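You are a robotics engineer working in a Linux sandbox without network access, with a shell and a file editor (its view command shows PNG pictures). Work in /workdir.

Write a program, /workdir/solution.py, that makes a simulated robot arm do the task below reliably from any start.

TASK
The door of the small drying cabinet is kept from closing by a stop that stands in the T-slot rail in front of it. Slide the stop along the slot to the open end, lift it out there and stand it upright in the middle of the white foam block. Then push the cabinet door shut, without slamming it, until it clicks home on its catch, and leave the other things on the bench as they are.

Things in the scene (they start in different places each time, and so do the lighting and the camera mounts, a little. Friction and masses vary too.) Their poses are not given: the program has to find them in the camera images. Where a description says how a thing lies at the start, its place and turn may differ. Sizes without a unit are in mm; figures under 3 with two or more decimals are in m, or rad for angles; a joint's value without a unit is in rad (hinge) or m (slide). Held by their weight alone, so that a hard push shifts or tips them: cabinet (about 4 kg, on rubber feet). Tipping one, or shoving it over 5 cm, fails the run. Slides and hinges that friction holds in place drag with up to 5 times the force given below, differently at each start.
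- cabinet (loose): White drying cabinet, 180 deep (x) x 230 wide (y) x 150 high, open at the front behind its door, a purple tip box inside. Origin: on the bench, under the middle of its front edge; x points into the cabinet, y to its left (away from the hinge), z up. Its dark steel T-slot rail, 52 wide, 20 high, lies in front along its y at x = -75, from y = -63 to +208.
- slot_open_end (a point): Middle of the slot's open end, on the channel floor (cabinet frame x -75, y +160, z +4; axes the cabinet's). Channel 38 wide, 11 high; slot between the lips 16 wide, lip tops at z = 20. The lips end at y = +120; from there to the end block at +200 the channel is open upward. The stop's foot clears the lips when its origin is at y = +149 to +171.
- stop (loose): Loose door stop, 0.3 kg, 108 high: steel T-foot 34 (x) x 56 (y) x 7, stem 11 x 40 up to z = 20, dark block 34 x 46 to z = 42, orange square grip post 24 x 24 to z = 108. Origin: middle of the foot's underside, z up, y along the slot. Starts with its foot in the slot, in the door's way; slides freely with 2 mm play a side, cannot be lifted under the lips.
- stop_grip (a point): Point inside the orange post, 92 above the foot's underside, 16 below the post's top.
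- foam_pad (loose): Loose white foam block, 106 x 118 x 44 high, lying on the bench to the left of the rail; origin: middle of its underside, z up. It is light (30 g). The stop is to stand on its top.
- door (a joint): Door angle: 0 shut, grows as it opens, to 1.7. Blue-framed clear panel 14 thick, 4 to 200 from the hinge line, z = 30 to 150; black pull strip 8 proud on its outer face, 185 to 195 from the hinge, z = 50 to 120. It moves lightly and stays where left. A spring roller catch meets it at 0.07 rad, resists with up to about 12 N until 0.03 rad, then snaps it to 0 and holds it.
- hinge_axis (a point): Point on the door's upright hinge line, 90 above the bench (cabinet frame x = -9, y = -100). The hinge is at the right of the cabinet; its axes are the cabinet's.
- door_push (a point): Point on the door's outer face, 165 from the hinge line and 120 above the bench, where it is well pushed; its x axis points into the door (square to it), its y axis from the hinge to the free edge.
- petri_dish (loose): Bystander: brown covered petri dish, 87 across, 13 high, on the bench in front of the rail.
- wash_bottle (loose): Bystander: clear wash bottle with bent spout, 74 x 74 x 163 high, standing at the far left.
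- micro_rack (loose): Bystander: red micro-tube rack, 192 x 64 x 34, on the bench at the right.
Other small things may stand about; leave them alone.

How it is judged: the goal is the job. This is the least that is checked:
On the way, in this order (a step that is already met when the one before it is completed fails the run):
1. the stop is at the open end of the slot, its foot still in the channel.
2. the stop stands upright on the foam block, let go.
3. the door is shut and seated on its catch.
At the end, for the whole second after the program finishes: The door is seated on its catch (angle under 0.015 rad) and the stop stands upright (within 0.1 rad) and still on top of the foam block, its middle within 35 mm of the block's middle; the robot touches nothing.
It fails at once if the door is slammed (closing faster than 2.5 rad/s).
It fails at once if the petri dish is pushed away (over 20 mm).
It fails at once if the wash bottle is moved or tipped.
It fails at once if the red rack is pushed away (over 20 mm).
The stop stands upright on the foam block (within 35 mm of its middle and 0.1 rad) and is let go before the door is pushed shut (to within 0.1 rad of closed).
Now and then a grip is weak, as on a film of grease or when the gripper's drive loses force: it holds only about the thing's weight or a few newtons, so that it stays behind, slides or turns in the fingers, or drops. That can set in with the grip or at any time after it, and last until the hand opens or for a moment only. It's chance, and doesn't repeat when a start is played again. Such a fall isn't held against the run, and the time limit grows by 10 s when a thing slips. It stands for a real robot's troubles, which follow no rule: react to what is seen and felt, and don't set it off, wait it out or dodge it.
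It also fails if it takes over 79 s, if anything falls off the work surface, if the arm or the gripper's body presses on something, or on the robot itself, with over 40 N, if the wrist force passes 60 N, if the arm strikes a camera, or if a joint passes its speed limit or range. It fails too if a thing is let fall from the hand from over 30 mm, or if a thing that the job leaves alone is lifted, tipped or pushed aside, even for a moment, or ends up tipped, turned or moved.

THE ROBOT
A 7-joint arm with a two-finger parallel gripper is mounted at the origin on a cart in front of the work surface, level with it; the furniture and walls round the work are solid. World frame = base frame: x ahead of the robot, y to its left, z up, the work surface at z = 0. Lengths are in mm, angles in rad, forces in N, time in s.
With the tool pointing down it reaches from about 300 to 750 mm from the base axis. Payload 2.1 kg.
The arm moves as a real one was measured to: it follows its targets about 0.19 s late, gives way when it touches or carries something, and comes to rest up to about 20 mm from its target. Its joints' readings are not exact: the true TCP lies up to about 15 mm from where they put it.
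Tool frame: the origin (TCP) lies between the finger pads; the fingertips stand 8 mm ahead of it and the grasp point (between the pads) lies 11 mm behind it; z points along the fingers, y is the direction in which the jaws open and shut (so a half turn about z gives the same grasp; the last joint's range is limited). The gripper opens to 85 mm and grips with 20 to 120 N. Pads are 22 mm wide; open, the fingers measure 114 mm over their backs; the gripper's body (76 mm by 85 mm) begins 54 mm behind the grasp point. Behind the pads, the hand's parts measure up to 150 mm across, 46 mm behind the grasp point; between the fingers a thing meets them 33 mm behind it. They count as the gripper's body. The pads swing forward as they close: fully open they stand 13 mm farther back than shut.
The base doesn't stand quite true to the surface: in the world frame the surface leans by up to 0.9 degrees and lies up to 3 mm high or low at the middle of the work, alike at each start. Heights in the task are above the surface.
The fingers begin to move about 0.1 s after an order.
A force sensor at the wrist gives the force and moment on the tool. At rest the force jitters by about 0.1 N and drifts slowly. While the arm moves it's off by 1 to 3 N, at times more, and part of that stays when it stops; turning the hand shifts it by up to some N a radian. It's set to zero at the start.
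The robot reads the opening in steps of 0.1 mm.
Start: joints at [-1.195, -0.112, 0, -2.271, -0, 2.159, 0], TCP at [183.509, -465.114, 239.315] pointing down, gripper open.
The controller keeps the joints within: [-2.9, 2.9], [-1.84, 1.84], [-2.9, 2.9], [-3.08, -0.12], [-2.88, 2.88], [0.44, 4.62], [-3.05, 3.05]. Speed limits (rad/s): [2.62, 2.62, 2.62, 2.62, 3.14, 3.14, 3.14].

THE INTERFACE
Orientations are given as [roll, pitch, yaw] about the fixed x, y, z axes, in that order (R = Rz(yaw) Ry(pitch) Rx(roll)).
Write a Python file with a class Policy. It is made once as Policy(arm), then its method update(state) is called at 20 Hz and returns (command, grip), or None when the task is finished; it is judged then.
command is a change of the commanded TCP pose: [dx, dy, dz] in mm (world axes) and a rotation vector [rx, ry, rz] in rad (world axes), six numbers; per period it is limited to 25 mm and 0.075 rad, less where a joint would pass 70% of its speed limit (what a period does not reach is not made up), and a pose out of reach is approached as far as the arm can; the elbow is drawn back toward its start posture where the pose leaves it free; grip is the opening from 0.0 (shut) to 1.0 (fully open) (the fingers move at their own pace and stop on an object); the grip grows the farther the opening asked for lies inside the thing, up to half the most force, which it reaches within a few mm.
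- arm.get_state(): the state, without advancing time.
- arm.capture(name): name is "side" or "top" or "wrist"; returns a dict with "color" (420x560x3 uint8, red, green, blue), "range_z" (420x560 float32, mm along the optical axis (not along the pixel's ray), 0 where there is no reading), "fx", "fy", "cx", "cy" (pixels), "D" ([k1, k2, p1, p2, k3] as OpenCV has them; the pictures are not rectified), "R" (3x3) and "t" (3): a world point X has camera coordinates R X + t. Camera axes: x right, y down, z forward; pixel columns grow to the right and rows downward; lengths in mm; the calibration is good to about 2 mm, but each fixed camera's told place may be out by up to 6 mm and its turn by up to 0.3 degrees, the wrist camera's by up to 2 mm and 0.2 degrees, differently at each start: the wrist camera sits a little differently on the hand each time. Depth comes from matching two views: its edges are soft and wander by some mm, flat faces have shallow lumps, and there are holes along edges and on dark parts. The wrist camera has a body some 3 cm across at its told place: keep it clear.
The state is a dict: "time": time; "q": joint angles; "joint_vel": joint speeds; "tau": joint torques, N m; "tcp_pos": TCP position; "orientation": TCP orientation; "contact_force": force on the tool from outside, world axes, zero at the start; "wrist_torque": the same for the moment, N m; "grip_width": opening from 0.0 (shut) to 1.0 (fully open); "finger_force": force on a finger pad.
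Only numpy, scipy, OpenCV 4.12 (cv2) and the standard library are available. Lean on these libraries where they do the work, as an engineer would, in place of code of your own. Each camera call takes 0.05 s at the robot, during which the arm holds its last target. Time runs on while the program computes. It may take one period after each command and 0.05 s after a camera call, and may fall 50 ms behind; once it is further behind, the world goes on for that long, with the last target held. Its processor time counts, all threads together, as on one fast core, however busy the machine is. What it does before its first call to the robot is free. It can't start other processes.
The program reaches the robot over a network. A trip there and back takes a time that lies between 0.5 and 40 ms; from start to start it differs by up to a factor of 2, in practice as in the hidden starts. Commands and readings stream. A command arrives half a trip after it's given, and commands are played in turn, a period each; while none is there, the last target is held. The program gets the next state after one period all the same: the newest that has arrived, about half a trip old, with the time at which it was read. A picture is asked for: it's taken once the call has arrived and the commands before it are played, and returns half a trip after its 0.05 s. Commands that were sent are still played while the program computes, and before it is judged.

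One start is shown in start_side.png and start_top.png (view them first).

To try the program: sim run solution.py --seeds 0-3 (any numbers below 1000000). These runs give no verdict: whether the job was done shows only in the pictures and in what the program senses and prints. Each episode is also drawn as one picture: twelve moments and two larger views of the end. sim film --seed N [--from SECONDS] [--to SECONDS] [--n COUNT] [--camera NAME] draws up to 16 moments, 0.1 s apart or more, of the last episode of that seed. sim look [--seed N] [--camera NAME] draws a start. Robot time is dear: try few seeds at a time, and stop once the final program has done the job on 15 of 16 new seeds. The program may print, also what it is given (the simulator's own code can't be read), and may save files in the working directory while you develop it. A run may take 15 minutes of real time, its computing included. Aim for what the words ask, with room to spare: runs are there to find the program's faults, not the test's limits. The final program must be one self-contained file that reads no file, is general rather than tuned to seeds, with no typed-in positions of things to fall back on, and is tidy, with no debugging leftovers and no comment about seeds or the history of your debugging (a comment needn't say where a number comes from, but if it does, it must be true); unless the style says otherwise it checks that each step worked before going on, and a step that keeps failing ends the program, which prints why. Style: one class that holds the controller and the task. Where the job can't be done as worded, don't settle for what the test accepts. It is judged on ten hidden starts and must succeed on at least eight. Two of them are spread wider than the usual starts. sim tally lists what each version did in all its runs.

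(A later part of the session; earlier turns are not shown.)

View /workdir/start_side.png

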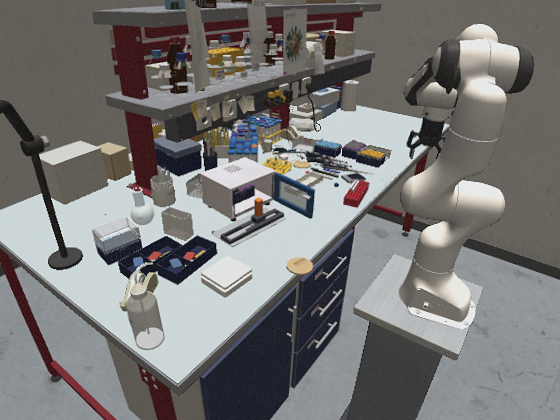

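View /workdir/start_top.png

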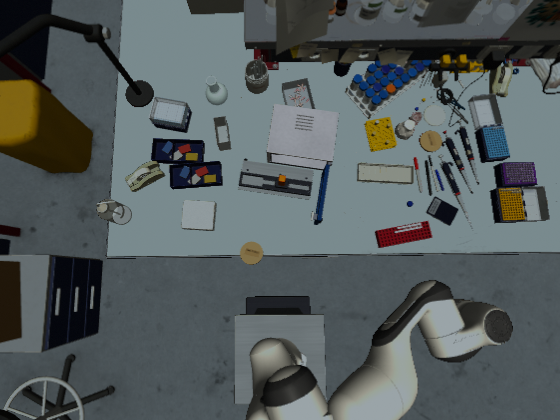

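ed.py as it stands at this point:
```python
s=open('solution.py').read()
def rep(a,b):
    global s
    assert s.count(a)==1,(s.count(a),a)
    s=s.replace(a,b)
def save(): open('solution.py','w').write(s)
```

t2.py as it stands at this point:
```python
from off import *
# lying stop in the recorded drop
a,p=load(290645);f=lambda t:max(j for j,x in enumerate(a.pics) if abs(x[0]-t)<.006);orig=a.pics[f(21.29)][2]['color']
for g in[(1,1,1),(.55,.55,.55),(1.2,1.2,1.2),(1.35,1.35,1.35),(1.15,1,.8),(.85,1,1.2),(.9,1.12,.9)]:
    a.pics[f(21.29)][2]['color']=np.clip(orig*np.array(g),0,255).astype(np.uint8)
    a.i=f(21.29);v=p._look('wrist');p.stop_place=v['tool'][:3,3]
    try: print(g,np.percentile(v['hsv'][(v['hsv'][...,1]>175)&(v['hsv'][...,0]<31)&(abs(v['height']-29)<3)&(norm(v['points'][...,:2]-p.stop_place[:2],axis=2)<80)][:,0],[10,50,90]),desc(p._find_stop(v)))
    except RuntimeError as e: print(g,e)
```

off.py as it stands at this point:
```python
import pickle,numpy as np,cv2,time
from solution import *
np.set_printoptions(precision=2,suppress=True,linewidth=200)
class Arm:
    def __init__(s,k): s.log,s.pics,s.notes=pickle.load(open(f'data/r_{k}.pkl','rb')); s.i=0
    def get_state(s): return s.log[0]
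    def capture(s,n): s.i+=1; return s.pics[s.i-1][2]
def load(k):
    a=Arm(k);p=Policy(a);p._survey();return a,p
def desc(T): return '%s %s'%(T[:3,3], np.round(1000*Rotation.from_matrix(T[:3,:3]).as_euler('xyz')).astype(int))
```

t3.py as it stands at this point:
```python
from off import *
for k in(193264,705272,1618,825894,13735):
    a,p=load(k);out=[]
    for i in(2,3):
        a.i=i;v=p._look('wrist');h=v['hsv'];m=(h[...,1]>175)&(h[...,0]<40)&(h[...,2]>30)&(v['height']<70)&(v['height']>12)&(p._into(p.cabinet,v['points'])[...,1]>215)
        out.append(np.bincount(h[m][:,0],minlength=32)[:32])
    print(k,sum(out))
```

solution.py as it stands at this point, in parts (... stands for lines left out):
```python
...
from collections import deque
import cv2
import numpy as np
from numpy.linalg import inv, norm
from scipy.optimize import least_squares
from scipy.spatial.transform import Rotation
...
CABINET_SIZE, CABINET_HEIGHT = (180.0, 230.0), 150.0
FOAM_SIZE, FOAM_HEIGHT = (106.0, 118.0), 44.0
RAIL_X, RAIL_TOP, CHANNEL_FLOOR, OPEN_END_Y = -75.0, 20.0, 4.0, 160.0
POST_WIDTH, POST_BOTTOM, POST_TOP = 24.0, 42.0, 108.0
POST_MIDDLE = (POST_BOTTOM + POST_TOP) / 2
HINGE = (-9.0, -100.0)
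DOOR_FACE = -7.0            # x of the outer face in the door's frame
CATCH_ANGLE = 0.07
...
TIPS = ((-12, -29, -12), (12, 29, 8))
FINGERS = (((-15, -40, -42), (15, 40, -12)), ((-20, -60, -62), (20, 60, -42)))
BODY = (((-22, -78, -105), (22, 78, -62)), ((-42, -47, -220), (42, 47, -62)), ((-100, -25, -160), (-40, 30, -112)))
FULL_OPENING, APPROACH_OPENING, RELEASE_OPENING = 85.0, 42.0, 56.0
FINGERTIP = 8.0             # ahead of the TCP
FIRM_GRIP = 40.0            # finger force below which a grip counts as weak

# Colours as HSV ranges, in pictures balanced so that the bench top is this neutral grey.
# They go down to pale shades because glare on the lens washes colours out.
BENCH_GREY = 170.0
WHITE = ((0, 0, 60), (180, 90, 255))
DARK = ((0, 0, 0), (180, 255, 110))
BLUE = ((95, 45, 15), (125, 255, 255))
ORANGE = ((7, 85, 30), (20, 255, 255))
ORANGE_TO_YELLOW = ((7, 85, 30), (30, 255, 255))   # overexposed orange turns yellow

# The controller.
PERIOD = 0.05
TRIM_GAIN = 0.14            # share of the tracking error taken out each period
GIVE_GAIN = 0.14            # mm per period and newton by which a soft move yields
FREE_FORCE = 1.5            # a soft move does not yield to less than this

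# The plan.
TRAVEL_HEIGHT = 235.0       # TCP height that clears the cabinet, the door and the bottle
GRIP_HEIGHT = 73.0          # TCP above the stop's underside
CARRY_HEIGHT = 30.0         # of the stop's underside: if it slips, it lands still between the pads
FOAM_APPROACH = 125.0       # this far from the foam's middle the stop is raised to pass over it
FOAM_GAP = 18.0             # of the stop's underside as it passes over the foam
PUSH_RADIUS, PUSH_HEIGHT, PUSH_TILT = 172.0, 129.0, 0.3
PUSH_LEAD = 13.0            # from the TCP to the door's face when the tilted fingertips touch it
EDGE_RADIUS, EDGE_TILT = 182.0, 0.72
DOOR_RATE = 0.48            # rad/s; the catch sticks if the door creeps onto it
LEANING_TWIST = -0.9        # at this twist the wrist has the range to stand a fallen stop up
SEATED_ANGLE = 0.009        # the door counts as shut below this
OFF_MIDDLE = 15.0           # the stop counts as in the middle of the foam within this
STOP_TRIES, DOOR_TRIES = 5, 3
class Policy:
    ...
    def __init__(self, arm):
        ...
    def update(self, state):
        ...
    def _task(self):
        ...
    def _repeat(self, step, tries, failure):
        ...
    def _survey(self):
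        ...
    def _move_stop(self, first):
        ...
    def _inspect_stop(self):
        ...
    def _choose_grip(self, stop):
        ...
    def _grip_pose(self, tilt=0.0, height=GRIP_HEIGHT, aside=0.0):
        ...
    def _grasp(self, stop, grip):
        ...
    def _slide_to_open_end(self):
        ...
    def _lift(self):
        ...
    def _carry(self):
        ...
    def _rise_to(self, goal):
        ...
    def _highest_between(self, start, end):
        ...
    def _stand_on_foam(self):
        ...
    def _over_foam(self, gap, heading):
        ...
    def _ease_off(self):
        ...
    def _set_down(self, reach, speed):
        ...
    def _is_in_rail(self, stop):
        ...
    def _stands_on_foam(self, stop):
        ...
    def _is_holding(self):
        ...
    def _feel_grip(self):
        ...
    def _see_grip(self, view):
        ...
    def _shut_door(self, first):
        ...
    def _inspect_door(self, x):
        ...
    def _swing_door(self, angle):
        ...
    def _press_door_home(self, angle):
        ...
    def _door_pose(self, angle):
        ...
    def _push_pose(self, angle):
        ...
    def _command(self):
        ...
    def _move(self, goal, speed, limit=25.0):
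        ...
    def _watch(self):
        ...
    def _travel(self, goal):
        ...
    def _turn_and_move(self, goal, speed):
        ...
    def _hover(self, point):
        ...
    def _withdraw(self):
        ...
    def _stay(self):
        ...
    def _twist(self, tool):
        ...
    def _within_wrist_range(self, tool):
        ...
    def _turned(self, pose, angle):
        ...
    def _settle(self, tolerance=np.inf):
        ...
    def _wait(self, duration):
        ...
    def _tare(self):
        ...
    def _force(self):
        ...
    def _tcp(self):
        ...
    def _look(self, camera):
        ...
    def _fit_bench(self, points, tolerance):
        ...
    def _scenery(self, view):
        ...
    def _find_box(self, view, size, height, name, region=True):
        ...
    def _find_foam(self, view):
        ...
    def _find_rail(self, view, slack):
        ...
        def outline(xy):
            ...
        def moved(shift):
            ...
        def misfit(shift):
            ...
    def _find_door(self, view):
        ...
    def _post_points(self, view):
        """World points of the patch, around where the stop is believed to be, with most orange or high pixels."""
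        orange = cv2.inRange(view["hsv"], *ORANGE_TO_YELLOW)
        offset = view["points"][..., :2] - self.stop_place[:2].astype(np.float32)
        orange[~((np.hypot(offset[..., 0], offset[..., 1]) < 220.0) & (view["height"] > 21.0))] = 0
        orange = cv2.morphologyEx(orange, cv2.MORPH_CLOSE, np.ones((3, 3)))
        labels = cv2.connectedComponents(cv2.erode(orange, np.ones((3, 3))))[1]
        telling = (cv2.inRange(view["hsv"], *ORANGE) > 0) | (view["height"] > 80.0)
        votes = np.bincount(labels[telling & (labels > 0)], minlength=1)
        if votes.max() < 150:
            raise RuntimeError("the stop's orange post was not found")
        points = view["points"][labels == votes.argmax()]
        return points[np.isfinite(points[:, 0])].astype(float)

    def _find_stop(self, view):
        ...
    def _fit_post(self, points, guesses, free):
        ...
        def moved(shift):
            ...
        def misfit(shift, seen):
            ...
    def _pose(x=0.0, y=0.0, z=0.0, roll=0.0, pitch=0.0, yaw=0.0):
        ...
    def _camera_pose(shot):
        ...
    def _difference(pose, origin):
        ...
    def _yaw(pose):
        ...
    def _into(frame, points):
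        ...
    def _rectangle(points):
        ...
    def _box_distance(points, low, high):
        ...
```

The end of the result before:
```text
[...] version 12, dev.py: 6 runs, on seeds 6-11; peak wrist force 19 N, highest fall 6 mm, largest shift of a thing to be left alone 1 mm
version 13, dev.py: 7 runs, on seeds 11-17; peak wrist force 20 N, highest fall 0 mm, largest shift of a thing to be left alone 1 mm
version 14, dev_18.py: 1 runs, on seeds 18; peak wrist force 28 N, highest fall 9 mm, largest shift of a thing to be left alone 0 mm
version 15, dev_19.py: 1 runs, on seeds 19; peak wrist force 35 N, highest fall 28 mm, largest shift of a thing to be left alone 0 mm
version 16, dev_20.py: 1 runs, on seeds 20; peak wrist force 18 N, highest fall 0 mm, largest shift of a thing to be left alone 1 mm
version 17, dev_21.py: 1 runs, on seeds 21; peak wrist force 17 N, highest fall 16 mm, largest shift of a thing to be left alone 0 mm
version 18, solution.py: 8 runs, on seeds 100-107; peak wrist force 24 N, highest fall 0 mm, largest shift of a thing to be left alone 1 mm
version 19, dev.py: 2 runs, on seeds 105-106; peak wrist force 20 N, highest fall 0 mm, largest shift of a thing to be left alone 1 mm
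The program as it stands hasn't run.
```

```bash
cd /workdir && sed -n 260,512p solution.py
```

```text
        self._see_grip(self._look("wrist"))
        if self.state["finger_force"] < FIRM_GRIP and (self.ref @ self.held)[2, 3] < self.foam[2, 3] + FOAM_HEIGHT:
            raise RuntimeError("the grip is too weak to raise the stop onto the foam")
        if (yield from self._rise_to(self._over_foam(FOAM_GAP, heading))):
            self._see_grip(self._look("wrist"))
            yield from self._rise_to(self._over_foam(FOAM_GAP, heading))
        yield from self._move(self._over_foam(FOAM_GAP, heading), 130.0, limit=14.0)
        yield from self._settle(3.0)

    def _rise_to(self, goal):
        """Go straight up to the height of goal, if that is clearly higher; return whether it was."""
        rise = goal[2, 3] - self.ref[2, 3]
        if rise > 5.0:
            yield from self._move(self._pose(z=rise) @ self.ref, 80.0, limit=14.0)
            yield from self._settle()
        return rise > 5.0

    def _highest_between(self, start, end):
        """Height of the tallest thing seen along the stop's way from start to end."""
        seen = np.vstack(list(self.scenery.values()))
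        way = (end - start)[:2]
        x, y, _ = self._into(self._pose(*start[:2], yaw=np.arctan2(way[1], way[0])), seen[:, :3]).T
        lane = (x > 0.0) & (x < norm(way) + 30.0) & (np.abs(y) < 48.0) & (np.hypot(x, y) > 42.0)
        return np.sort(np.r_[np.zeros(4), seen[lane, 3]])[-4]

    def _stand_on_foam(self):
        """Lower the stop until the foam takes its weight, let go, and return the pose it is then seen in."""
        view = self._look("wrist")
        self._see_grip(view)
        if self.ref[2, 2] < -0.97:      # a leaning hand does not see the whole foam
            self._find_foam(view)
        yield from self._move(self._over_foam(8.0, self._yaw(self.ref @ self.held)), 50.0, limit=14.0)
        landed = yield from self._set_down(reach=30.0, speed=18.0)
        if not landed:
            raise RuntimeError("the foam was not felt under the stop")
        yield from self._withdraw()
        yield from self._hover(self.foam[:3, 3])
        view = self._look("wrist")
        self._find_foam(view)
        return self._find_stop(view)

    def _over_foam(self, gap, heading):
        """Tool pose that holds the stop upright this far above the middle of the foam."""
        stop = self.foam @ self._pose(z=FOAM_HEIGHT + gap, yaw=heading - self._yaw(self.foam))
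        return stop @ inv(self.held)

    def _ease_off(self):
        """Stop pressing on anything with the held stop, so that the hand does not jump when it opens."""
        self._stay()
        self.soft = False
        for _ in range(40):
            force = self._force()
            if norm(force) < 5.5:
                break
            self.ref = self._pose(*(1.2 * force / norm(force))) @ self.ref
            yield

    def _set_down(self, reach, speed):
        """Lower the held stop until something carries it; return whether something does."""
        yield from self._wait(0.25)
        self._tare()
        self.soft = False
        for _ in range(round(reach / speed / PERIOD)):
            if self._force()[2] > 3.5 or not self._is_holding():
                break
            self.ref = self._pose(z=-speed * PERIOD) @ self.ref
            yield
        return self._force()[2] > 3.5

    def _is_in_rail(self, stop):
        x, y, z = self._into(self.cabinet, stop[:3, 3])
        return stop[2, 2] > 0.97 and abs(x - RAIL_X) < 7.0 and -63.0 < y < 200.0 and z < RAIL_TOP - 5.0

    def _stands_on_foam(self, stop):
        on_foam = inv(self.foam) @ stop
        return (on_foam[2, 2] > np.cos(0.09) and norm(on_foam[:2, 3]) < OFF_MIDDLE
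                and abs(on_foam[2, 3] - FOAM_HEIGHT) < 6.0)

    def _is_holding(self):
        return self.held is not None and self.state["grip_width"] * FULL_OPENING > POST_WIDTH - 7.0

    def _feel_grip(self):
        """Keep track of where the held stop is; raise if the fingers have closed on nothing."""
        self.stop_place = (self._tcp() @ self.held @ self._pose(z=POST_MIDDLE))[:3, 3]
        if not self._is_holding():
            raise RuntimeError("the stop is not between the fingers")

    def _see_grip(self, view):
        """Measure the stop's pose in the hand; return how far its foot has shifted since last seen."""
        expected = view["tool"] @ self.held
        swung = [view["tool"] @ self._pose(pitch=pitch) @ self.held for pitch in (0.5, -0.5, 1.0, -1.0)]
        held = inv(view["tool"]) @ self._fit_post(self._post_points(view), [expected] + swung,
                                                  free=(1, 0, 1, 0, 1, 0))
        shift = norm(held[:3, 3] - self.held[:3, 3])
        self.held = held
        if inv(held)[2, 3] > POST_TOP - 4.0:
            raise RuntimeError("the stop has nearly slipped out of the fingers")
        return shift

    # ---------------------------------------------------------------- the door

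    def _shut_door(self, first):
        """Shut the door from whatever angle it stands at, and see that it is seated."""
        angle = yield from self._inspect_door(x=-80.0 if first else -25.0)
        if angle > 2 * CATCH_ANGLE:
            yield from self._swing_door(angle)
        elif angle > SEATED_ANGLE:
            yield from self._press_door_home(angle)
        yield from self._withdraw()
        angle = yield from self._inspect_door(x=-15.0)
        if abs(angle) > SEATED_ANGLE:
            raise RuntimeError(f"the door is seen at {angle:.3f} rad, not on its catch")
        print(f"The door is on its catch, at {angle:.3f} rad.")

    def _inspect_door(self, x):
        """Return the door's angle as seen from above this x of the cabinet's frame."""
        self.opening = 0.0
        yield from self._hover((self.cabinet @ self._pose(x, 0.0))[:3, 3])
        view = self._look("wrist")
        self._find_rail(view, slack=36)
        return self._find_door(view)

    def _swing_door(self, angle):
        """Push the door round with the closed fingertips at one even pace, right over its catch."""
        angle += 0.16
        yield from self._travel(self._push_pose(angle))
        self._tare()
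        yield from self._move(self._push_pose(angle), 120.0, limit=12.0)
        yield from self._settle()
        self._tare()
        rate = 0.0
        while angle > -0.08:
            rate = min(rate + 0.04, DOOR_RATE)
            angle -= rate * PERIOD
            self.ref = self._push_pose(angle)
            yield
            if norm(self._force()) > 15.0:
                break
        self.soft = True
        yield from self._wait(0.3)
        yield from self._move(self._push_pose(max(angle, 0.0) + 0.2), 120.0, limit=np.inf)

    def _press_door_home(self, angle):
        """Press a stuck door over its catch by its top edge: bearing down keeps the cabinet in place."""
        edge = (self._door_pose(angle) @ self._pose(DOOR_FACE, EDGE_RADIUS, CABINET_HEIGHT, pitch=-EDGE_TILT)
                @ self._pose(roll=np.pi) @ self._pose(z=-FINGERTIP))
        ready = edge @ self._pose(z=-16.0)
        yield from self._travel(ready)
        yield from self._move(ready, 100.0, limit=12.0)
        yield from self._settle(2.5)
        self._tare()
        self.soft = True
        home = np.inf
        for _ in range(100):
            x, pressure = self._into(self.cabinet, self.state["tcp_pos"])[0], norm(self._force())
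            if pressure > 5.0:
                home = min(home, x + angle * EDGE_RADIUS - 3.5)
            if pressure > 33.0 or (pressure > 8.0 and x > home):
                break
            self.ref = self.ref @ self._pose(z=0.9)
            yield
        yield from self._move(ready, 120.0, limit=np.inf)

    def _door_pose(self, angle):
        return self.cabinet @ self._pose(*HINGE, yaw=angle)

    def _push_pose(self, angle):
        """Tool pose with the fingertips on the outer face of the door when it stands at this angle."""
        touch = self._pose(DOOR_FACE - PUSH_LEAD, PUSH_RADIUS, PUSH_HEIGHT, pitch=-PUSH_TILT)
        return self._within_wrist_range(self._door_pose(angle) @ touch @ self._pose(roll=np.pi))

    # ---------------------------------------------------------------- motion

    def _command(self):
        """Step of the reference, plus integral trim against sag and stiction, plus give if soft."""
        step = self._difference(self.ref, self.trail[-1])
        due = list(self.trail)[:6]      # the references that the lagging arm should be at by now
        tcp = self._tcp()
        error = np.mean([self._difference(pose, tcp) for pose in due], axis=0)
        speed = norm(self._difference(self.ref, due[0]) * (1, 1, 1, 150, 150, 150)) / (8 * PERIOD)
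        trim = TRIM_GAIN * error / (1.0 + (speed / 120.0) ** 2)
        if self.soft:
            force = self._force()
            trim[:3] += GIVE_GAIN * force * (1.0 - FREE_FORCE / max(norm(force), FREE_FORCE))
        self.trail.append(self.ref)
        return step + trim

    def _move(self, goal, speed, limit=25.0):
        """Move the reference smoothly to goal; raise if the tool meets more than the force limit."""
        self.force_limit = limit
        start = self.ref
        way = self._difference(goal, start)
        if np.allclose(way, 0.0):
            return
        duration = max(norm(way[:3]) / speed + 0.25, norm(way[3:]) / 0.9)
        for u in np.linspace(0.0, 1.0, int(duration / PERIOD) + 2)[1:]:
            part = way * u * u * (3.0 - 2.0 * u)
            self.ref = self._pose(*(start[:3, 3] + part[:3]))
            self.ref[:3, :3] = Rotation.from_rotvec(part[3:]).as_matrix() @ start[:3, :3]
            yield from self._watch()

    def _watch(self):
        """Let one period pass; raise if the stop is lost or the last move's force limit is passed."""
        yield
        if self.held is not None:
            self._feel_grip()
        if norm(self._force()) > self.force_limit:
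            raise RuntimeError(f"the hand met a force of {norm(self._force()):.0f} N")

    def _travel(self, goal):
        """Move to travel height above goal."""
        yield from self._turn_and_move(self._pose(z=TRAVEL_HEIGHT - goal[2, 3]) @ goal, 330.0)

    def _turn_and_move(self, goal, speed):
        """Move to goal, turning the way round that the last joint allows."""
        twist = self._twist(goal) - self._twist(self.ref)
        if abs(twist) > 2.0:
            yield from self._move(self._turned(self.ref, twist / 2), speed)
        yield from self._move(goal, speed)

    def _hover(self, point):
        """Stand still at travel height above point, looking down."""
        yield from self._travel(self._pose(*point, roll=np.pi, yaw=self._yaw(self.cabinet)))
        yield from self._wait(0.45)
        self._tare()

    def _withdraw(self):
        """Let go of the stop, if it is held, and rise to travel height."""
        if self.held is not None:
            self.held = None
            self._stay()
            self.opening = RELEASE_OPENING
            yield from self._wait(0.45)
            yield from self._move(self.ref @ self._pose(z=-50.0), 110.0, limit=np.inf)
            self.opening = FULL_OPENING
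        self.soft = False
        rise = max(TRAVEL_HEIGHT - self.ref[2, 3], 0.0)
        yield from self._move(self._pose(z=rise) @ self.ref, 220.0, limit=np.inf)

    def _stay(self):
        """Take where the tool is now for the reference, without moving it."""
        self.ref = self._tcp()
        self.trail.extend([self.ref] * self.trail.maxlen)

    def _twist(self, tool):
        """Heading of the tool relative to its bearing from the base: about what the last joint turns."""
        return (self._yaw(tool) - np.arctan2(tool[1, 3], tool[0, 3]) + np.pi) % (2 * np.pi) - np.pi

    def _within_wrist_range(self, tool):
        twist = self._twist(tool)
        return self._turned(tool, np.clip(twist, -2.85, 2.85) - twist)

    def _turned(self, pose, angle):
```

```bash
cd /workdir && cp solution.py before_vivid.py && python3 - <<'E'
from ed import *
rep('''ORANGE_TO_YELLOW = ((7, 85, 30), (30, 255, 255))   # overexposed orange turns yellow
''','''ORANGE_TO_YELLOW = ((7, 85, 30), (30, 255, 255))   # overexposed orange turns yellow
VIVID = 150                 # saturation above which a colour is not just a warm tint
''')
rep('''        """World points of the patch, around where the stop is believed to be, with most orange or high pixels."""
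        orange = cv2.inRange(view["hsv"], *ORANGE_TO_YELLOW)
        offset = view["points"][..., :2] - self.stop_place[:2].astype(np.float32)
        orange[~((np.hypot(offset[..., 0], offset[..., 1]) < 220.0) & (view["height"] > 21.0))] = 0
''','''        """World points of the most post-like orange patch around where the stop is believed to be."""
        orange = cv2.inRange(view["hsv"], *ORANGE_TO_YELLOW)
        vivid = view["hsv"][..., 1] > VIVID
        raised = view["height"] > np.where(vivid, 12.0, 21.0)       # the brown dish is pale and low
        offset = view["points"][..., :2] - self.stop_place[:2].astype(np.float32)
        orange[~(raised & (np.hypot(offset[..., 0], offset[..., 1]) < 220.0))] = 0
''')
rep('''| (view["height"] > 80.0)
''','''| (vivid & (view["height"] > 80.0))
''')
save()
E
python3 t.py; python3 t2.py
```

```text
193264 door -0.0025; 111448 door -0.0057; 309246 door -0.0013; 290645 door -0.0006; 670111 door -0.0030; 670111 (1.4, 1.3, 1.1) the orange patch is not shaped like the stop's post
219636 door -0.0040; 1618 door -0.0027; 892064 door -0.0056; 892064 (1.4, 1.3, 1.1) the orange patch is not shaped like the stop's post
541496 door -0.0022; 969113 door -0.0034; 969113 (0, 300, 230, 0.55) [ 0.   0.   0.   0.   0.   0.   0.1  3.5 -0.1 -0.5  0.  -0.1 -0.   1.4]
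705272 door -0.0040; 705272 (1.4, 1.3, 1.1) the orange patch is not shaped like the stop's post
112956 door -0.0020; 206766 door 0.0012; 192701 door -0.0045; 995022 door -0.0017; 227622 door 0.0002; 394520 door -0.0034; 13735 door -0.0004; 658992 door -0.0006; 658992 (1.4, 1.3, 1.1) the orange patch is not shaped like the stop's post
659571 door -0.0014; 716782 door -0.0047; 825894 door -0.0029; 22 Counter({(1.4, 1.3, 1.1): 4, (0, 300, 230, 0.55): 1})
(1, 1, 1) [15. 18. 18.] [542.13  97.5   21.09] [2879 1521 -868]
(0.55, 0.55, 0.55) [15. 18. 18.] [547.25 105.25  20.94] [ 2431  1510 -1217]
(1.2, 1.2, 1.2) [15. 18. 19.] [551.   103.28  20.99] [ 2428  1513 -1218]
(1.35, 1.35, 1.35) [17. 20. 21.] [552.95 107.96  20.64] [2829 1529 -720]
(1.15, 1, 0.8) [15. 17. 18.] [542.14  97.44  21.09] [2878 1521 -869]
(0.85, 1, 1.2) [15. 18. 18.] [542.14  97.44  21.09] [2878 1521 -869]
(0.9, 1.12, 0.9) [15. 17. 18.] [551.01 103.29  21.04] [ 2451  1513 -1195]
```

```bash
cd /workdir && cat > t3.py <<'E'
from off import *
a,p=load(290645);f=lambda t:max(j for j,x in enumerate(a.pics) if abs(x[0]-t)<.006)
a.i=f(21.29);img=a.pics[a.i][2]['color'].copy();v=p._look('wrist');p.stop_place=v['tool'][:3,3]
pts=p._post_points(v)
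print(len(pts),pts.mean(0))
P=v['points'].reshape(-1,3).astype(float)
from scipy.spatial import cKDTree
ok=np.isfinite(P[:,0]);d=np.full(len(P),9.);d[ok]=cKDTree(pts).query(P[ok],distance_upper_bound=1)[0]
m=(d<1e-4).reshape(420,560)
o=img.copy();o[m]=(0,255,0)
ys,xs=np.nonzero(m);y0,x0=max(ys.min()-50,0),max(xs.min()-50,0);sl=np.s_[y0:ys.max()+50,x0:xs.max()+50]
S=cv2.cvtColor(v['hsv'][...,1],cv2.COLOR_GRAY2RGB);H=cv2.applyColorMap(np.clip(np.nan_to_num(v['height'])*5,0,255).astype(np.uint8),cv2.COLORMAP_JET)
cv2.imwrite('m.png',cv2.resize(np.vstack([np.hstack([img[sl],o[sl]]),np.hstack([S[sl],H[sl]])])[...,::-1],None,fx=2.5,fy=2.5,interpolation=cv2.INTER_NEAREST))
ax=np.linalg.svd(pts-pts.mean(0),full_matrices=False)[2][0];u=(pts-pts.mean(0))@ax;print(ax,np.percentile(u,[0,1,5,95,99,100]))
s=p._find_stop(v);print(desc(s));print(np.percentile(p._into(s,pts),[0,1,5,50,95,99,100],axis=0))
E
python3 t3.py
```

View /workdir/m.png

```text
1766 [481.25 139.3   29.35]
[ 0.87 -0.49  0.05] [-31.23 -30.22 -27.62  28.62  31.41  32.2 ]
[542.13  97.5   21.09] [2879 1521 -868]
[[-14.7  -12.38  40.74]
 [-13.7  -11.22  42.07]
 [-13.26  -9.24  44.93]
 [-11.91   0.41  73.74]
 [ -9.88  10.11 100.83]
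 [ -7.48  11.89 103.45]
 [ -5.12  13.27 105.11]]
```

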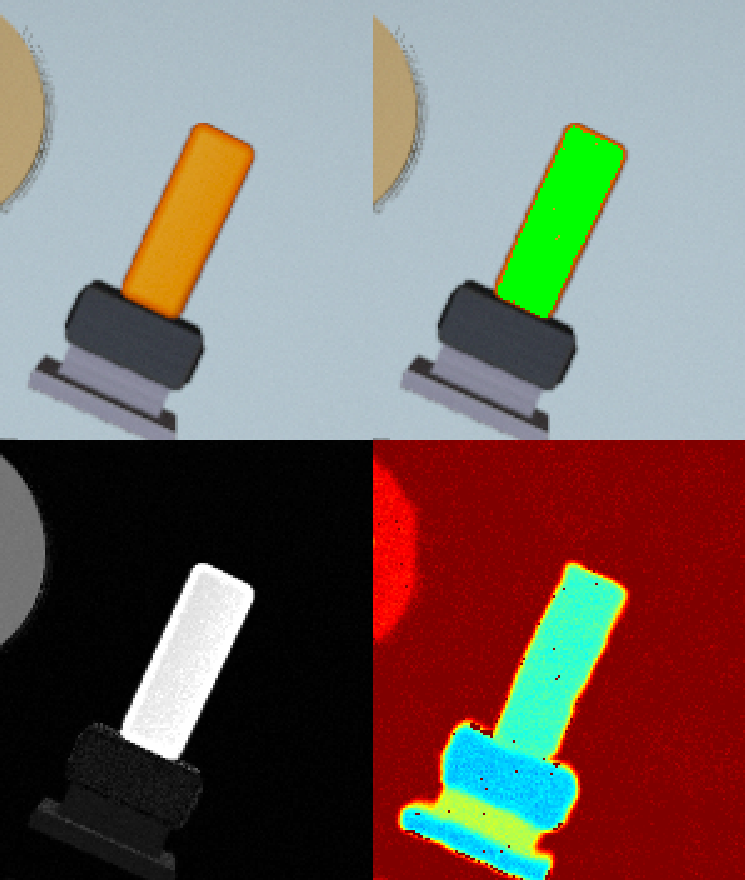

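```bash
cd /workdir && cat > t3.py <<'E'
from off import *
from scipy.spatial import cKDTree
import traceback
outs=[]
for k in (670111,892064,705272,658992):
    a=Arm(k)
    for t,n,c in a.pics: c['color']=np.clip(c['color']*np.array((1.4,1.3,1.1)),0,255).astype(np.uint8)
    f=lambda t:max(j for j,x in enumerate(a.pics) if abs(x[0]-t)<.006);hn=[float(n.split()[0]) for n in a.notes if ' held ' in n]
    p=Policy(a);p._survey();p._find_foam(p._look('wrist'));v=p._look('wrist');p._find_rail(v,36)
    try:
        s=p._find_stop(v);a.i=f(hn[0]);v=p._look('wrist');p.held=inv(p._grip_pose());p._see_grip(v)
    except RuntimeError as e: print(k,a.i,e)
    img=a.pics[a.i-1][2]['color'];pts=p._post_points(v)
    P=v['points'].reshape(-1,3).astype(float)
    ok=np.isfinite(P[:,0]);d=np.full(len(P),9.);d[ok]=cKDTree(pts).query(P[ok],distance_upper_bound=1)[0]
    m=(d<1e-4).reshape(420,560);o=img.copy();o[m]=(0,255,0);outs.append(np.vstack([img,o]))
    print(np.percentile(v['hsv'][m],[5,25,50,75,95],axis=0).T)
cv2.imwrite('m.png',cv2.resize(np.hstack(outs)[...,::-1],None,fx=.7,fy=.7))
E
python3 t3.py
```

View /workdir/m.png

```text
670111 7 the orange patch is not shaped like the stop's post
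[[  8.    11.    12.    18.    25.  ]
 [ 82.   107.   218.   248.75 255.  ]
 [ 41.    53.   108.   170.   170.  ]]
892064 7 the orange patch is not shaped like the stop's post
[[  6.  11.  12.  18.  22.]
 [ 85. 118. 234. 255. 255.]
 [ 33.  41. 104. 170. 170.]]
705272 7 the orange patch is not shaped like the stop's post
[[  9.  11.  12.  18.  22.]
 [ 83. 107. 207. 233. 255.]
 [ 47.  59. 101. 170. 170.]]
658992 7 the orange patch is not shaped like the stop's post
[[  8.  11.  12.  20.  25.]
 [ 86. 119. 221. 239. 255.]
 [ 40.  54. 112. 170. 170.]]
```

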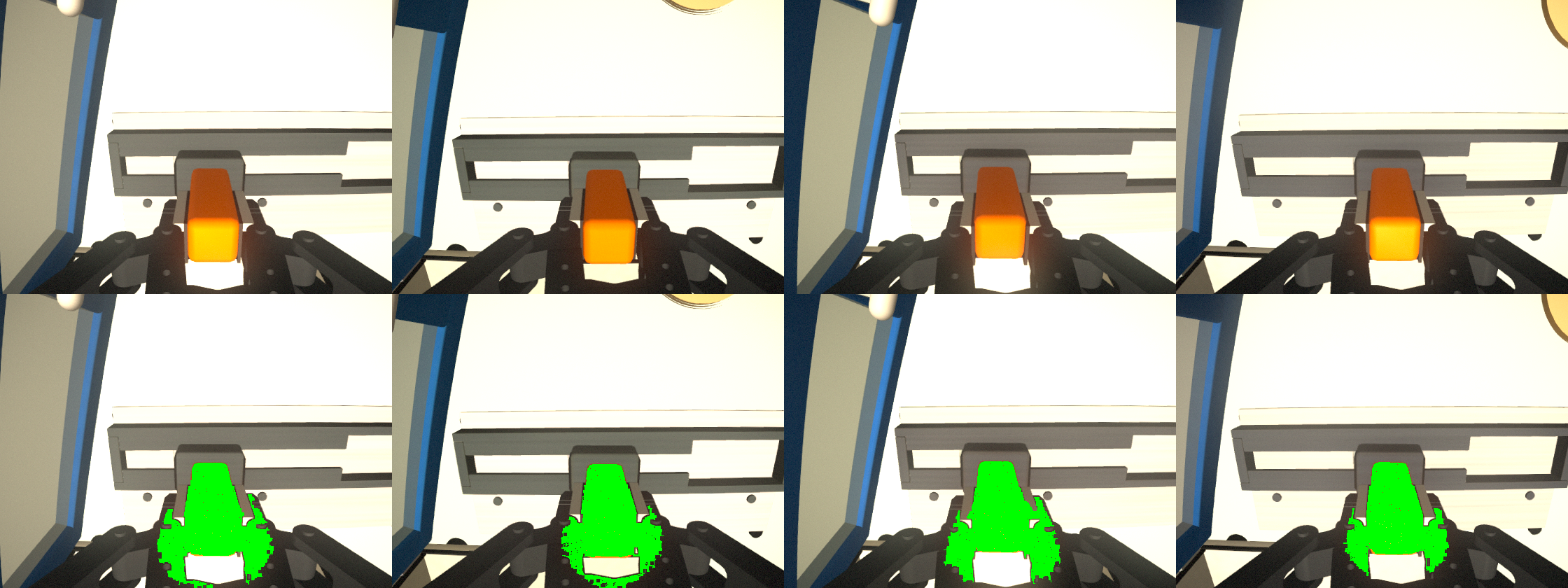

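```bash
cd /workdir && python3 - <<'E'
from ed import *
rep('''# Colours as HSV ranges, in pictures balanced so that the bench top is this neutral grey.
# They go down to pale shades because glare on the lens washes colours out.
''','''# Colours as HSV ranges, in pictures balanced so that the bench top is this neutral grey.
# Glare on the lens makes colours pale, and overexposure turns orange into yellow.
''')
rep('''ORANGE = ((7, 85, 30), (20, 255, 255))
ORANGE_TO_YELLOW = ((7, 85, 30), (30, 255, 255))   # overexposed orange turns yellow
VIVID = 150                 # saturation above which a colour is not just a warm tint
''','''VIVID_ORANGE = ((7, 170, 30), (30, 255, 255))
PALE_ORANGE = ((7, 85, 95), (30, 170, 255))
YELLOW_HUE = 21
''')
rep('''        orange = cv2.inRange(view["hsv"], *ORANGE_TO_YELLOW)
        vivid = view["hsv"][..., 1] > VIVID
        raised = view["height"] > np.where(vivid, 12.0, 21.0)       # the brown dish is pale and low
        offset = view["points"][..., :2] - self.stop_place[:2].astype(np.float32)
        orange[~(raised & (np.hypot(offset[..., 0], offset[..., 1]) < 220.0))] = 0
        orange = cv2.morphologyEx(orange, cv2.MORPH_CLOSE, np.ones((3, 3)))
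        labels = cv2.connectedComponents(cv2.erode(orange, np.ones((3, 3))))[1]
        telling = (cv2.inRange(view["hsv"], *ORANGE) > 0) | (vivid & (view["height"] > 80.0))
''','''        hsv, height = view["hsv"], view["height"]
        vivid = (cv2.inRange(hsv, *VIVID_ORANGE) > 0) & (height > 12.0)
        pale = (cv2.inRange(hsv, *PALE_ORANGE) > 0) & (height > 21.0)      # the dish is pale too, but lower
        offset = view["points"][..., :2] - self.stop_place[:2].astype(np.float32)
        orange = (vivid | pale) & (np.hypot(offset[..., 0], offset[..., 1]) < 220.0)
        orange = cv2.morphologyEx(orange.astype(np.uint8), cv2.MORPH_CLOSE, np.ones((3, 3)))
        labels = cv2.connectedComponents(cv2.erode(orange, np.ones((3, 3))))[1]
        telling = (hsv[..., 0] < YELLOW_HUE) | (vivid & (height > 80.0))
''')
rep('''        if abs(angle) > SEATED_ANGLE:
''','''        if not -2 * SEATED_ANGLE < angle < SEATED_ANGLE:
''')
save()
E
python3 t.py; python3 t2.py; awk 'length>120' solution.py
```

```text
193264 door -0.0025; 111448 door -0.0057; 309246 door -0.0013; 290645 door -0.0006; 670111 door -0.0030; 219636 door -0.0040; 1618 door -0.0027; 892064 door -0.0056; 541496 door -0.0022; 969113 door -0.0034; 969113 (1.15, 1, 0.8) [ 0.   0.   0.   0.   0.   0.  -0.1 -3.5  0.2 -0.2  0.   0.   0.1  0. ]
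705272 door -0.0040; 112956 door -0.0020; 206766 door 0.0012; 192701 door -0.0045; 995022 door -0.0017; 227622 door 0.0002; 394520 door -0.0034; 13735 door -0.0004; 658992 door -0.0006; 659571 door -0.0014; 716782 door -0.0047; 825894 door -0.0029; 22 Counter({(1.15, 1, 0.8): 1})
(1, 1, 1) [15. 18. 18.] [553.01 108.32  20.63] [ 2491  1521 -1064]
(0.55, 0.55, 0.55) [15. 18. 18.] [553.01 108.32  20.63] [ 2491  1521 -1064]
(1.2, 1.2, 1.2) [15. 18. 19.] [553.01 108.32  20.63] [ 2491  1521 -1064]
(1.35, 1.35, 1.35) [17. 20. 21.] [553.01 108.32  20.63] [ 2491  1521 -1064]
(1.15, 1, 0.8) [15. 17. 18.] [553.01 108.32  20.63] [ 2491  1521 -1064]
(0.85, 1, 1.2) [15. 18. 18.] [553.01 108.32  20.63] [ 2491  1521 -1064]
(0.9, 1.12, 0.9) [15. 17. 18.] [553.01 108.32  20.63] [ 2491  1521 -1064]
```

```bash
cd /workdir && md5sum solution.py && sim run solution.py --seeds 200-203
```

```text
64e91369dc5e43cf688ccfa530aeed01  solution.py
seed 200: ran (35.82 s, 0.07 s of it while the program computed)
  peaks (forces smoothed over 0.04 s; joint_speed as a share of its limit): {'wrist_N': 17.58, 'joint_speed': 0.54}
  printed:
    The stop stands 1 mm from the foam's middle.
    The door is on its catch, at 0.001 rad.
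seed 201: ran (38.64 s)
  peaks (forces smoothed over 0.04 s; joint_speed as a share of its limit): {'wrist_N': 17.76, 'joint_speed': 0.68}
  printed:
    The stop stands 4 mm from the foam's middle.
    The door is on its catch, at -0.000 rad.
seed 202: ran (36.9 s)
  peaks (forces smoothed over 0.04 s; joint_speed as a share of its limit): {'wrist_N': 17.57, 'joint_speed': 0.55}
  printed:
    The stop stands 3 mm from the foam's middle.
    The door is on its catch, at -0.002 rad.
seed 203: ran (36.48 s, 0.07 s of it while the program computed)
  peaks (forces smoothed over 0.04 s; joint_speed as a share of its limit): {'wrist_N': 13.68, 'joint_speed': 0.54}
  printed:
    The stop stands 2 mm from the foam's middle.
    The door is on its catch, at -0.004 rad.
seed 200 drawn, picture: /workdir/pics/film_47_200.png
seed 201 drawn, picture: /workdir/pics/film_47_201.png
seed 202 drawn, picture: /workdir/pics/film_47_202.png
seed 203 drawn, picture: /workdir/pics/film_47_203.png
4 run
```

View /workdir/pics/film_47_200.png

View /workdir/pics/film_47_201.png

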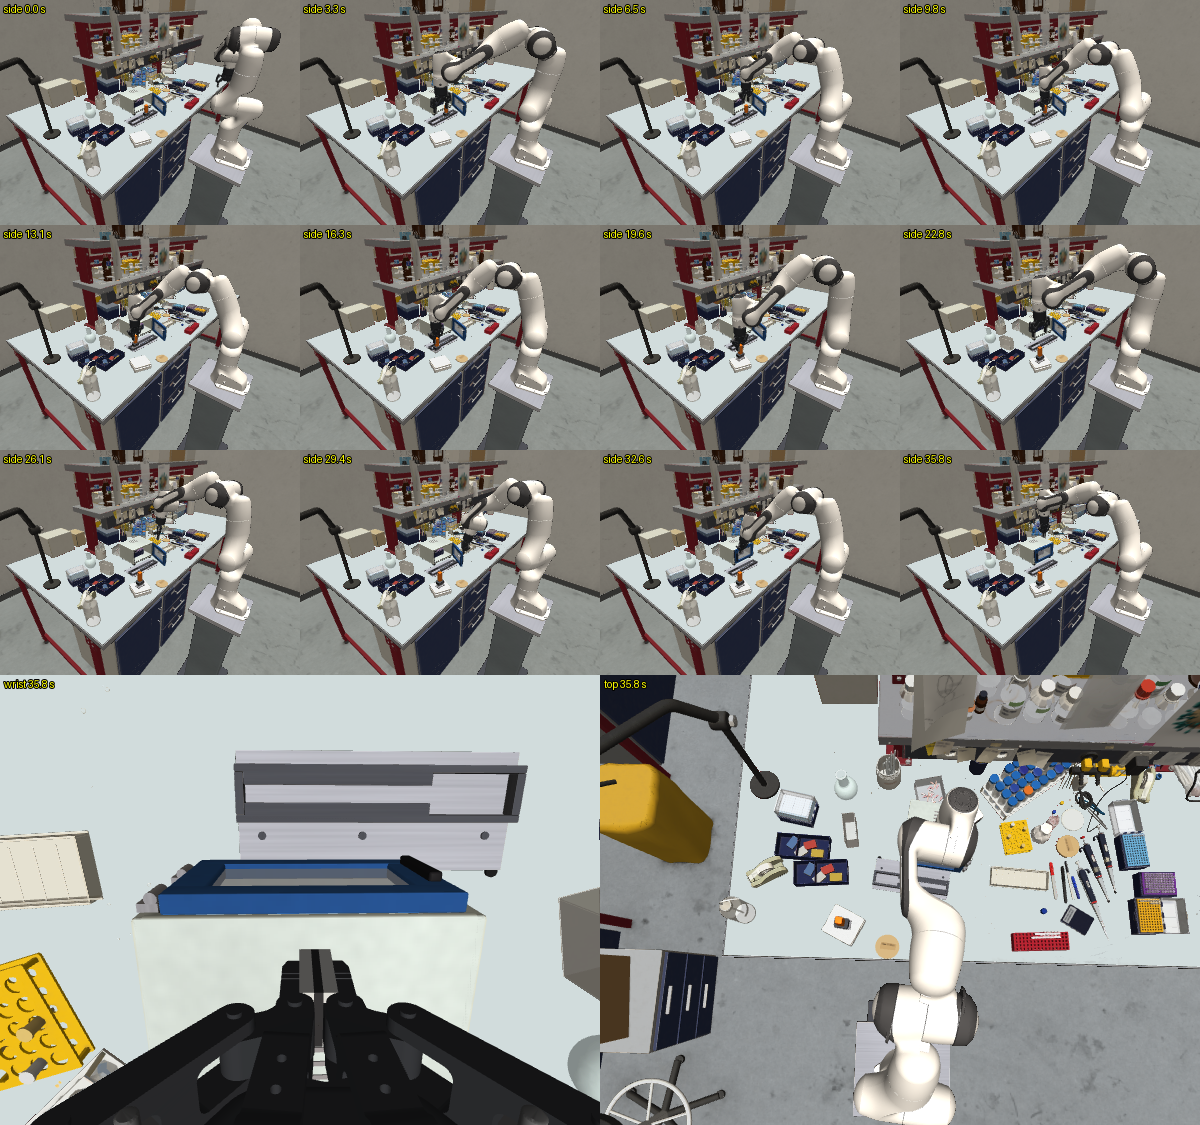

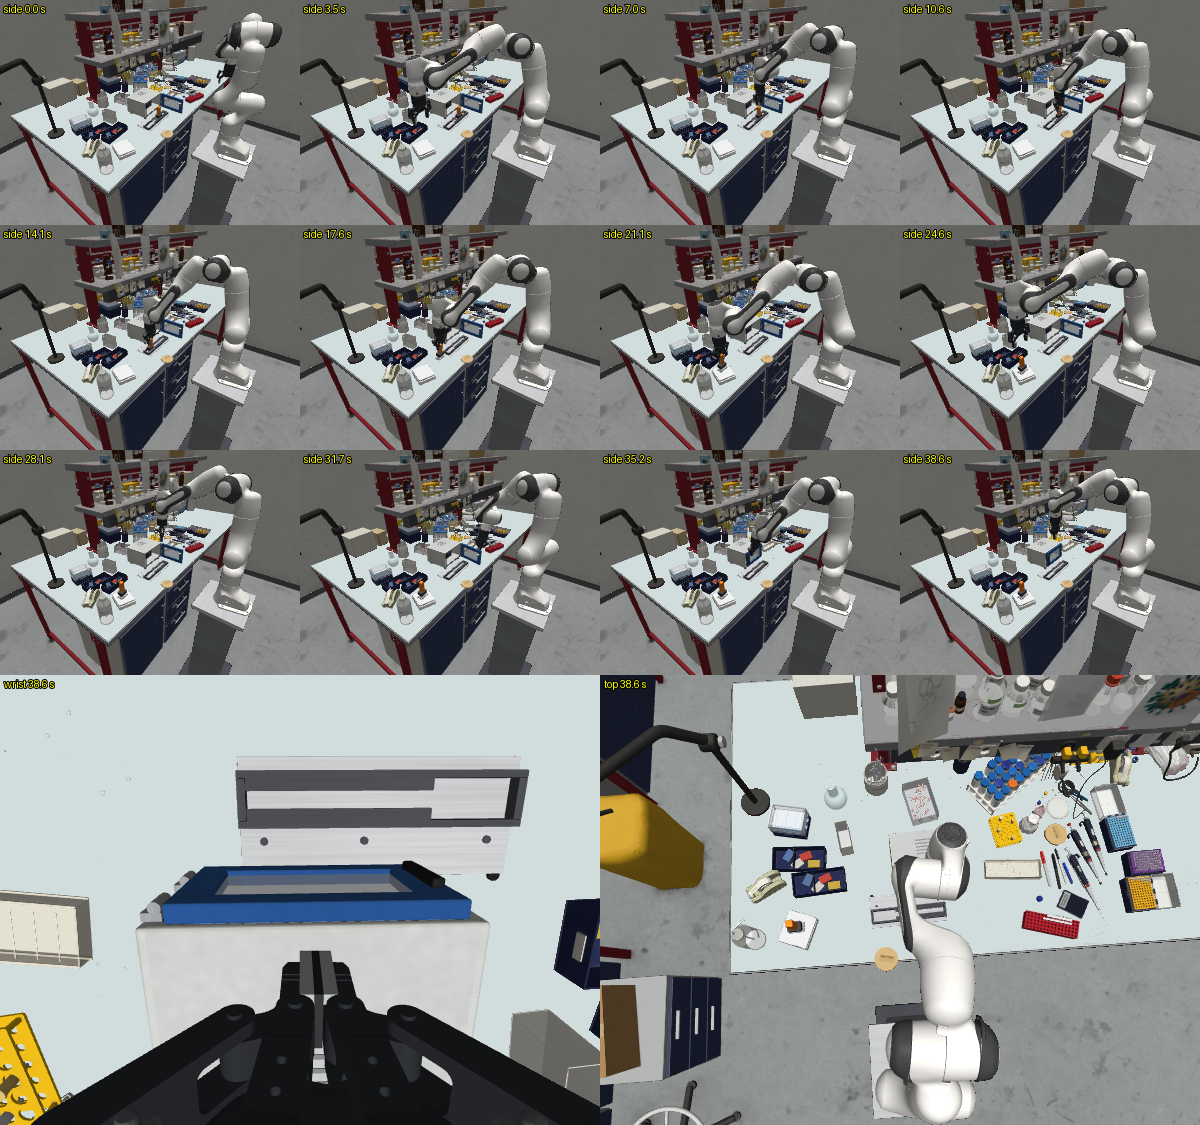

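```bash
cd /workdir && sim run solution.py --seeds 204-209
```

```text
seed 204: ran (38.83 s)
  peaks (forces smoothed over 0.04 s; joint_speed as a share of its limit): {'wrist_N': 17.35, 'joint_speed': 0.55}
  printed:
    The stop stands 6 mm from the foam's middle.
    The door is on its catch, at -0.003 rad.
seed 205: ran (36.72 s)
  peaks (forces smoothed over 0.04 s; joint_speed as a share of its limit): {'wrist_N': 14.26, 'joint_speed': 0.55}
  printed:
    The stop stands 6 mm from the foam's middle.
    The door is on its catch, at -0.003 rad.
seed 206: ran (35.81 s)
  peaks (forces smoothed over 0.04 s; joint_speed as a share of its limit): {'wrist_N': 17.58, 'joint_speed': 0.56}
  printed:
    The stop stands 2 mm from the foam's middle.
    The door is on its catch, at -0.004 rad.
seed 207: ran (36.55 s)
  peaks (forces smoothed over 0.04 s; joint_speed as a share of its limit): {'wrist_N': 15.06, 'joint_speed': 0.55}
  printed:
    The stop stands 2 mm from the foam's middle.
    The door is on its catch, at -0.007 rad.
seed 208: ran (38.38 s)
  peaks (forces smoothed over 0.04 s; joint_speed as a share of its limit): {'wrist_N': 17.64, 'joint_speed': 0.56}
  printed:
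    The stop stands 2 mm from the foam's middle.
    The door is on its catch, at -0.006 rad.
seed 209: ran (36.2 s)
  peaks (forces smoothed over 0.04 s; joint_speed as a share of its limit): {'wrist_N': 18.79, 'joint_speed': 0.54}
  printed:
    The stop stands 5 mm from the foam's middle.
    The door is on its catch, at 0.002 rad.
seed 204 drawn, picture: /workdir/pics/film_53_204.png
seed 205 drawn, picture: /workdir/pics/film_53_205.png
seed 206 drawn, picture: /workdir/pics/film_53_206.png
seed 207 drawn, picture: /workdir/pics/film_53_207.png
seed 208 drawn, picture: /workdir/pics/film_53_208.png
seed 209 drawn, picture: /workdir/pics/film_53_209.png
6 run
```

```bash
cd /workdir && sim run solution.py --seeds 210-215; sim tally | tail -3
```

```text
seed 210: ran (37.38 s)
  peaks (forces smoothed over 0.04 s; joint_speed as a share of its limit): {'wrist_N': 17.4, 'joint_speed': 0.55}
  printed:
    The stop stands 4 mm from the foam's middle.
    The door is on its catch, at -0.002 rad.
seed 211: ran (37.79 s)
  peaks (forces smoothed over 0.04 s; joint_speed as a share of its limit): {'wrist_N': 15.5, 'joint_speed': 0.55}
  printed:
    The stop stands 3 mm from the foam's middle.
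    The door is on its catch, at -0.008 rad.
seed 212: ran (38.48 s)
  peaks (forces smoothed over 0.04 s; joint_speed as a share of its limit): {'wrist_N': 19.29, 'joint_speed': 0.54}
  printed:
    The stop stands 1 mm from the foam's middle.
    The door is on its catch, at -0.004 rad.
seed 213: ran (36.58 s, 0.07 s of it while the program computed)
  peaks (forces smoothed over 0.04 s; joint_speed as a share of its limit): {'wrist_N': 20.16, 'joint_speed': 0.56}
  printed:
    The stop stands 6 mm from the foam's middle.
    The door is on its catch, at -0.005 rad.
seed 214: ran (38.23 s, 0.06 s of it while the program computed)
  peaks (forces smoothed over 0.04 s; joint_speed as a share of its limit): {'wrist_N': 17.4, 'joint_speed': 0.56}
  printed:
    The stop stands 3 mm from the foam's middle.
    The door is on its catch, at -0.000 rad.
seed 215: ran (38.25 s)
  peaks (forces smoothed over 0.04 s; joint_speed as a share of its limit): {'wrist_N': 14.36, 'joint_speed': 0.54}
  printed:
    The stop stands 3 mm from the foam's middle.
    The door is on its catch, at -0.006 rad.
seed 210 drawn, picture: /workdir/pics/film_59_210.png
seed 211 drawn, picture: /workdir/pics/film_59_211.png
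seed 212 drawn, picture: /workdir/pics/film_59_212.png
seed 213 drawn, picture: /workdir/pics/film_59_213.png
seed 214 drawn, picture: /workdir/pics/film_59_214.png
seed 215 drawn, picture: /workdir/pics/film_59_215.png
6 run
version 18, solution.py: 8 runs, on seeds 100-107; peak wrist force 24 N, highest fall 0 mm, largest shift of a thing to be left alone 1 mm
version 19, dev.py: 2 runs, on seeds 105-106; peak wrist force 20 N, highest fall 0 mm, largest shift of a thing to be left alone 1 mm
version 20, solution.py as it stands: 16 runs, on seeds 200-215; peak wrist force 20 N, highest fall 0 mm, largest shift of a thing to be left alone 1 mm
```

```bash
cd /workdir && python3 - <<'E'
import cv2,glob,numpy as np
T=[]
for s in range(200,216):
    im=cv2.imread(glob.glob(f'pics/film_*_{s}.png')[0])
    w=cv2.resize(im[730:960,100:560],(300,150));t=cv2.resize(im[820:1000,710:950],(200,150));sd=cv2.resize(im[520:650,970:1110],(160,150))
    x=np.hstack([w,t,sd]);cv2.putText(x,str(s),(3,16),0,.6,(0,0,255),2);T.append(x)
cv2.imwrite('m.png',np.vstack([np.hstack(T[i:i+2]) for i in range(0,16,2)]))
E
md5sum solution.py; awk 'length>120' solution.py; python3 -m pyflakes solution.py 2>&1 | head; grep -n -i "seed\|debug\|open(" solution.py
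```

View /workdir/m.png

```text
64e91369dc5e43cf688ccfa530aeed01  solution.py
```

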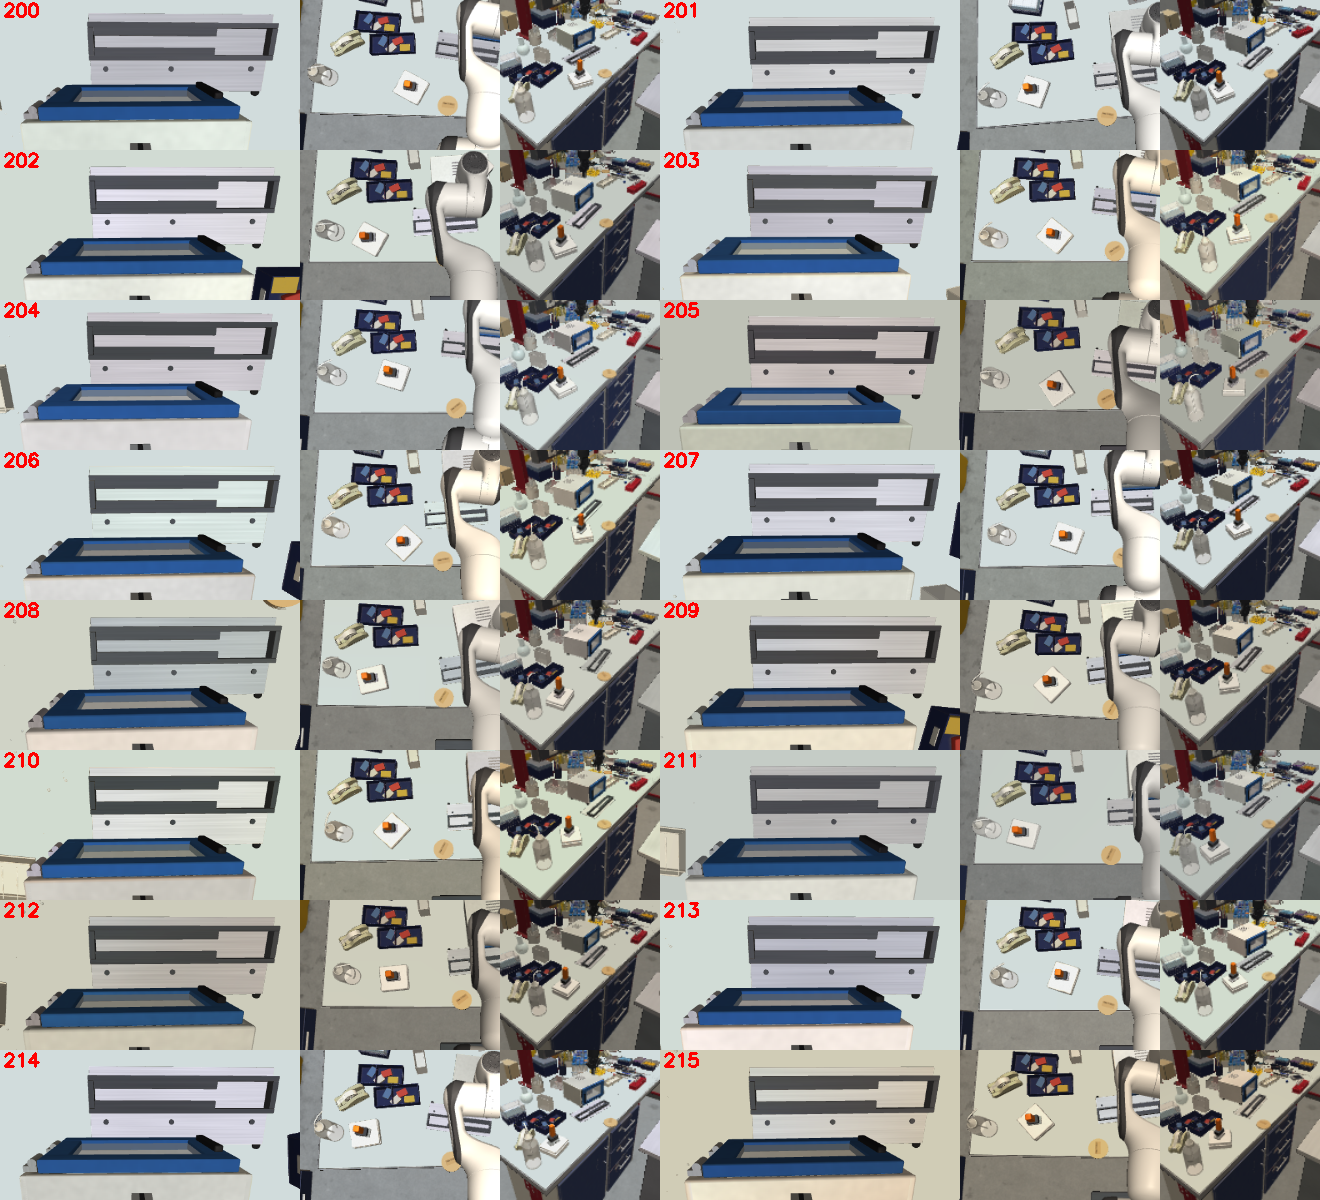

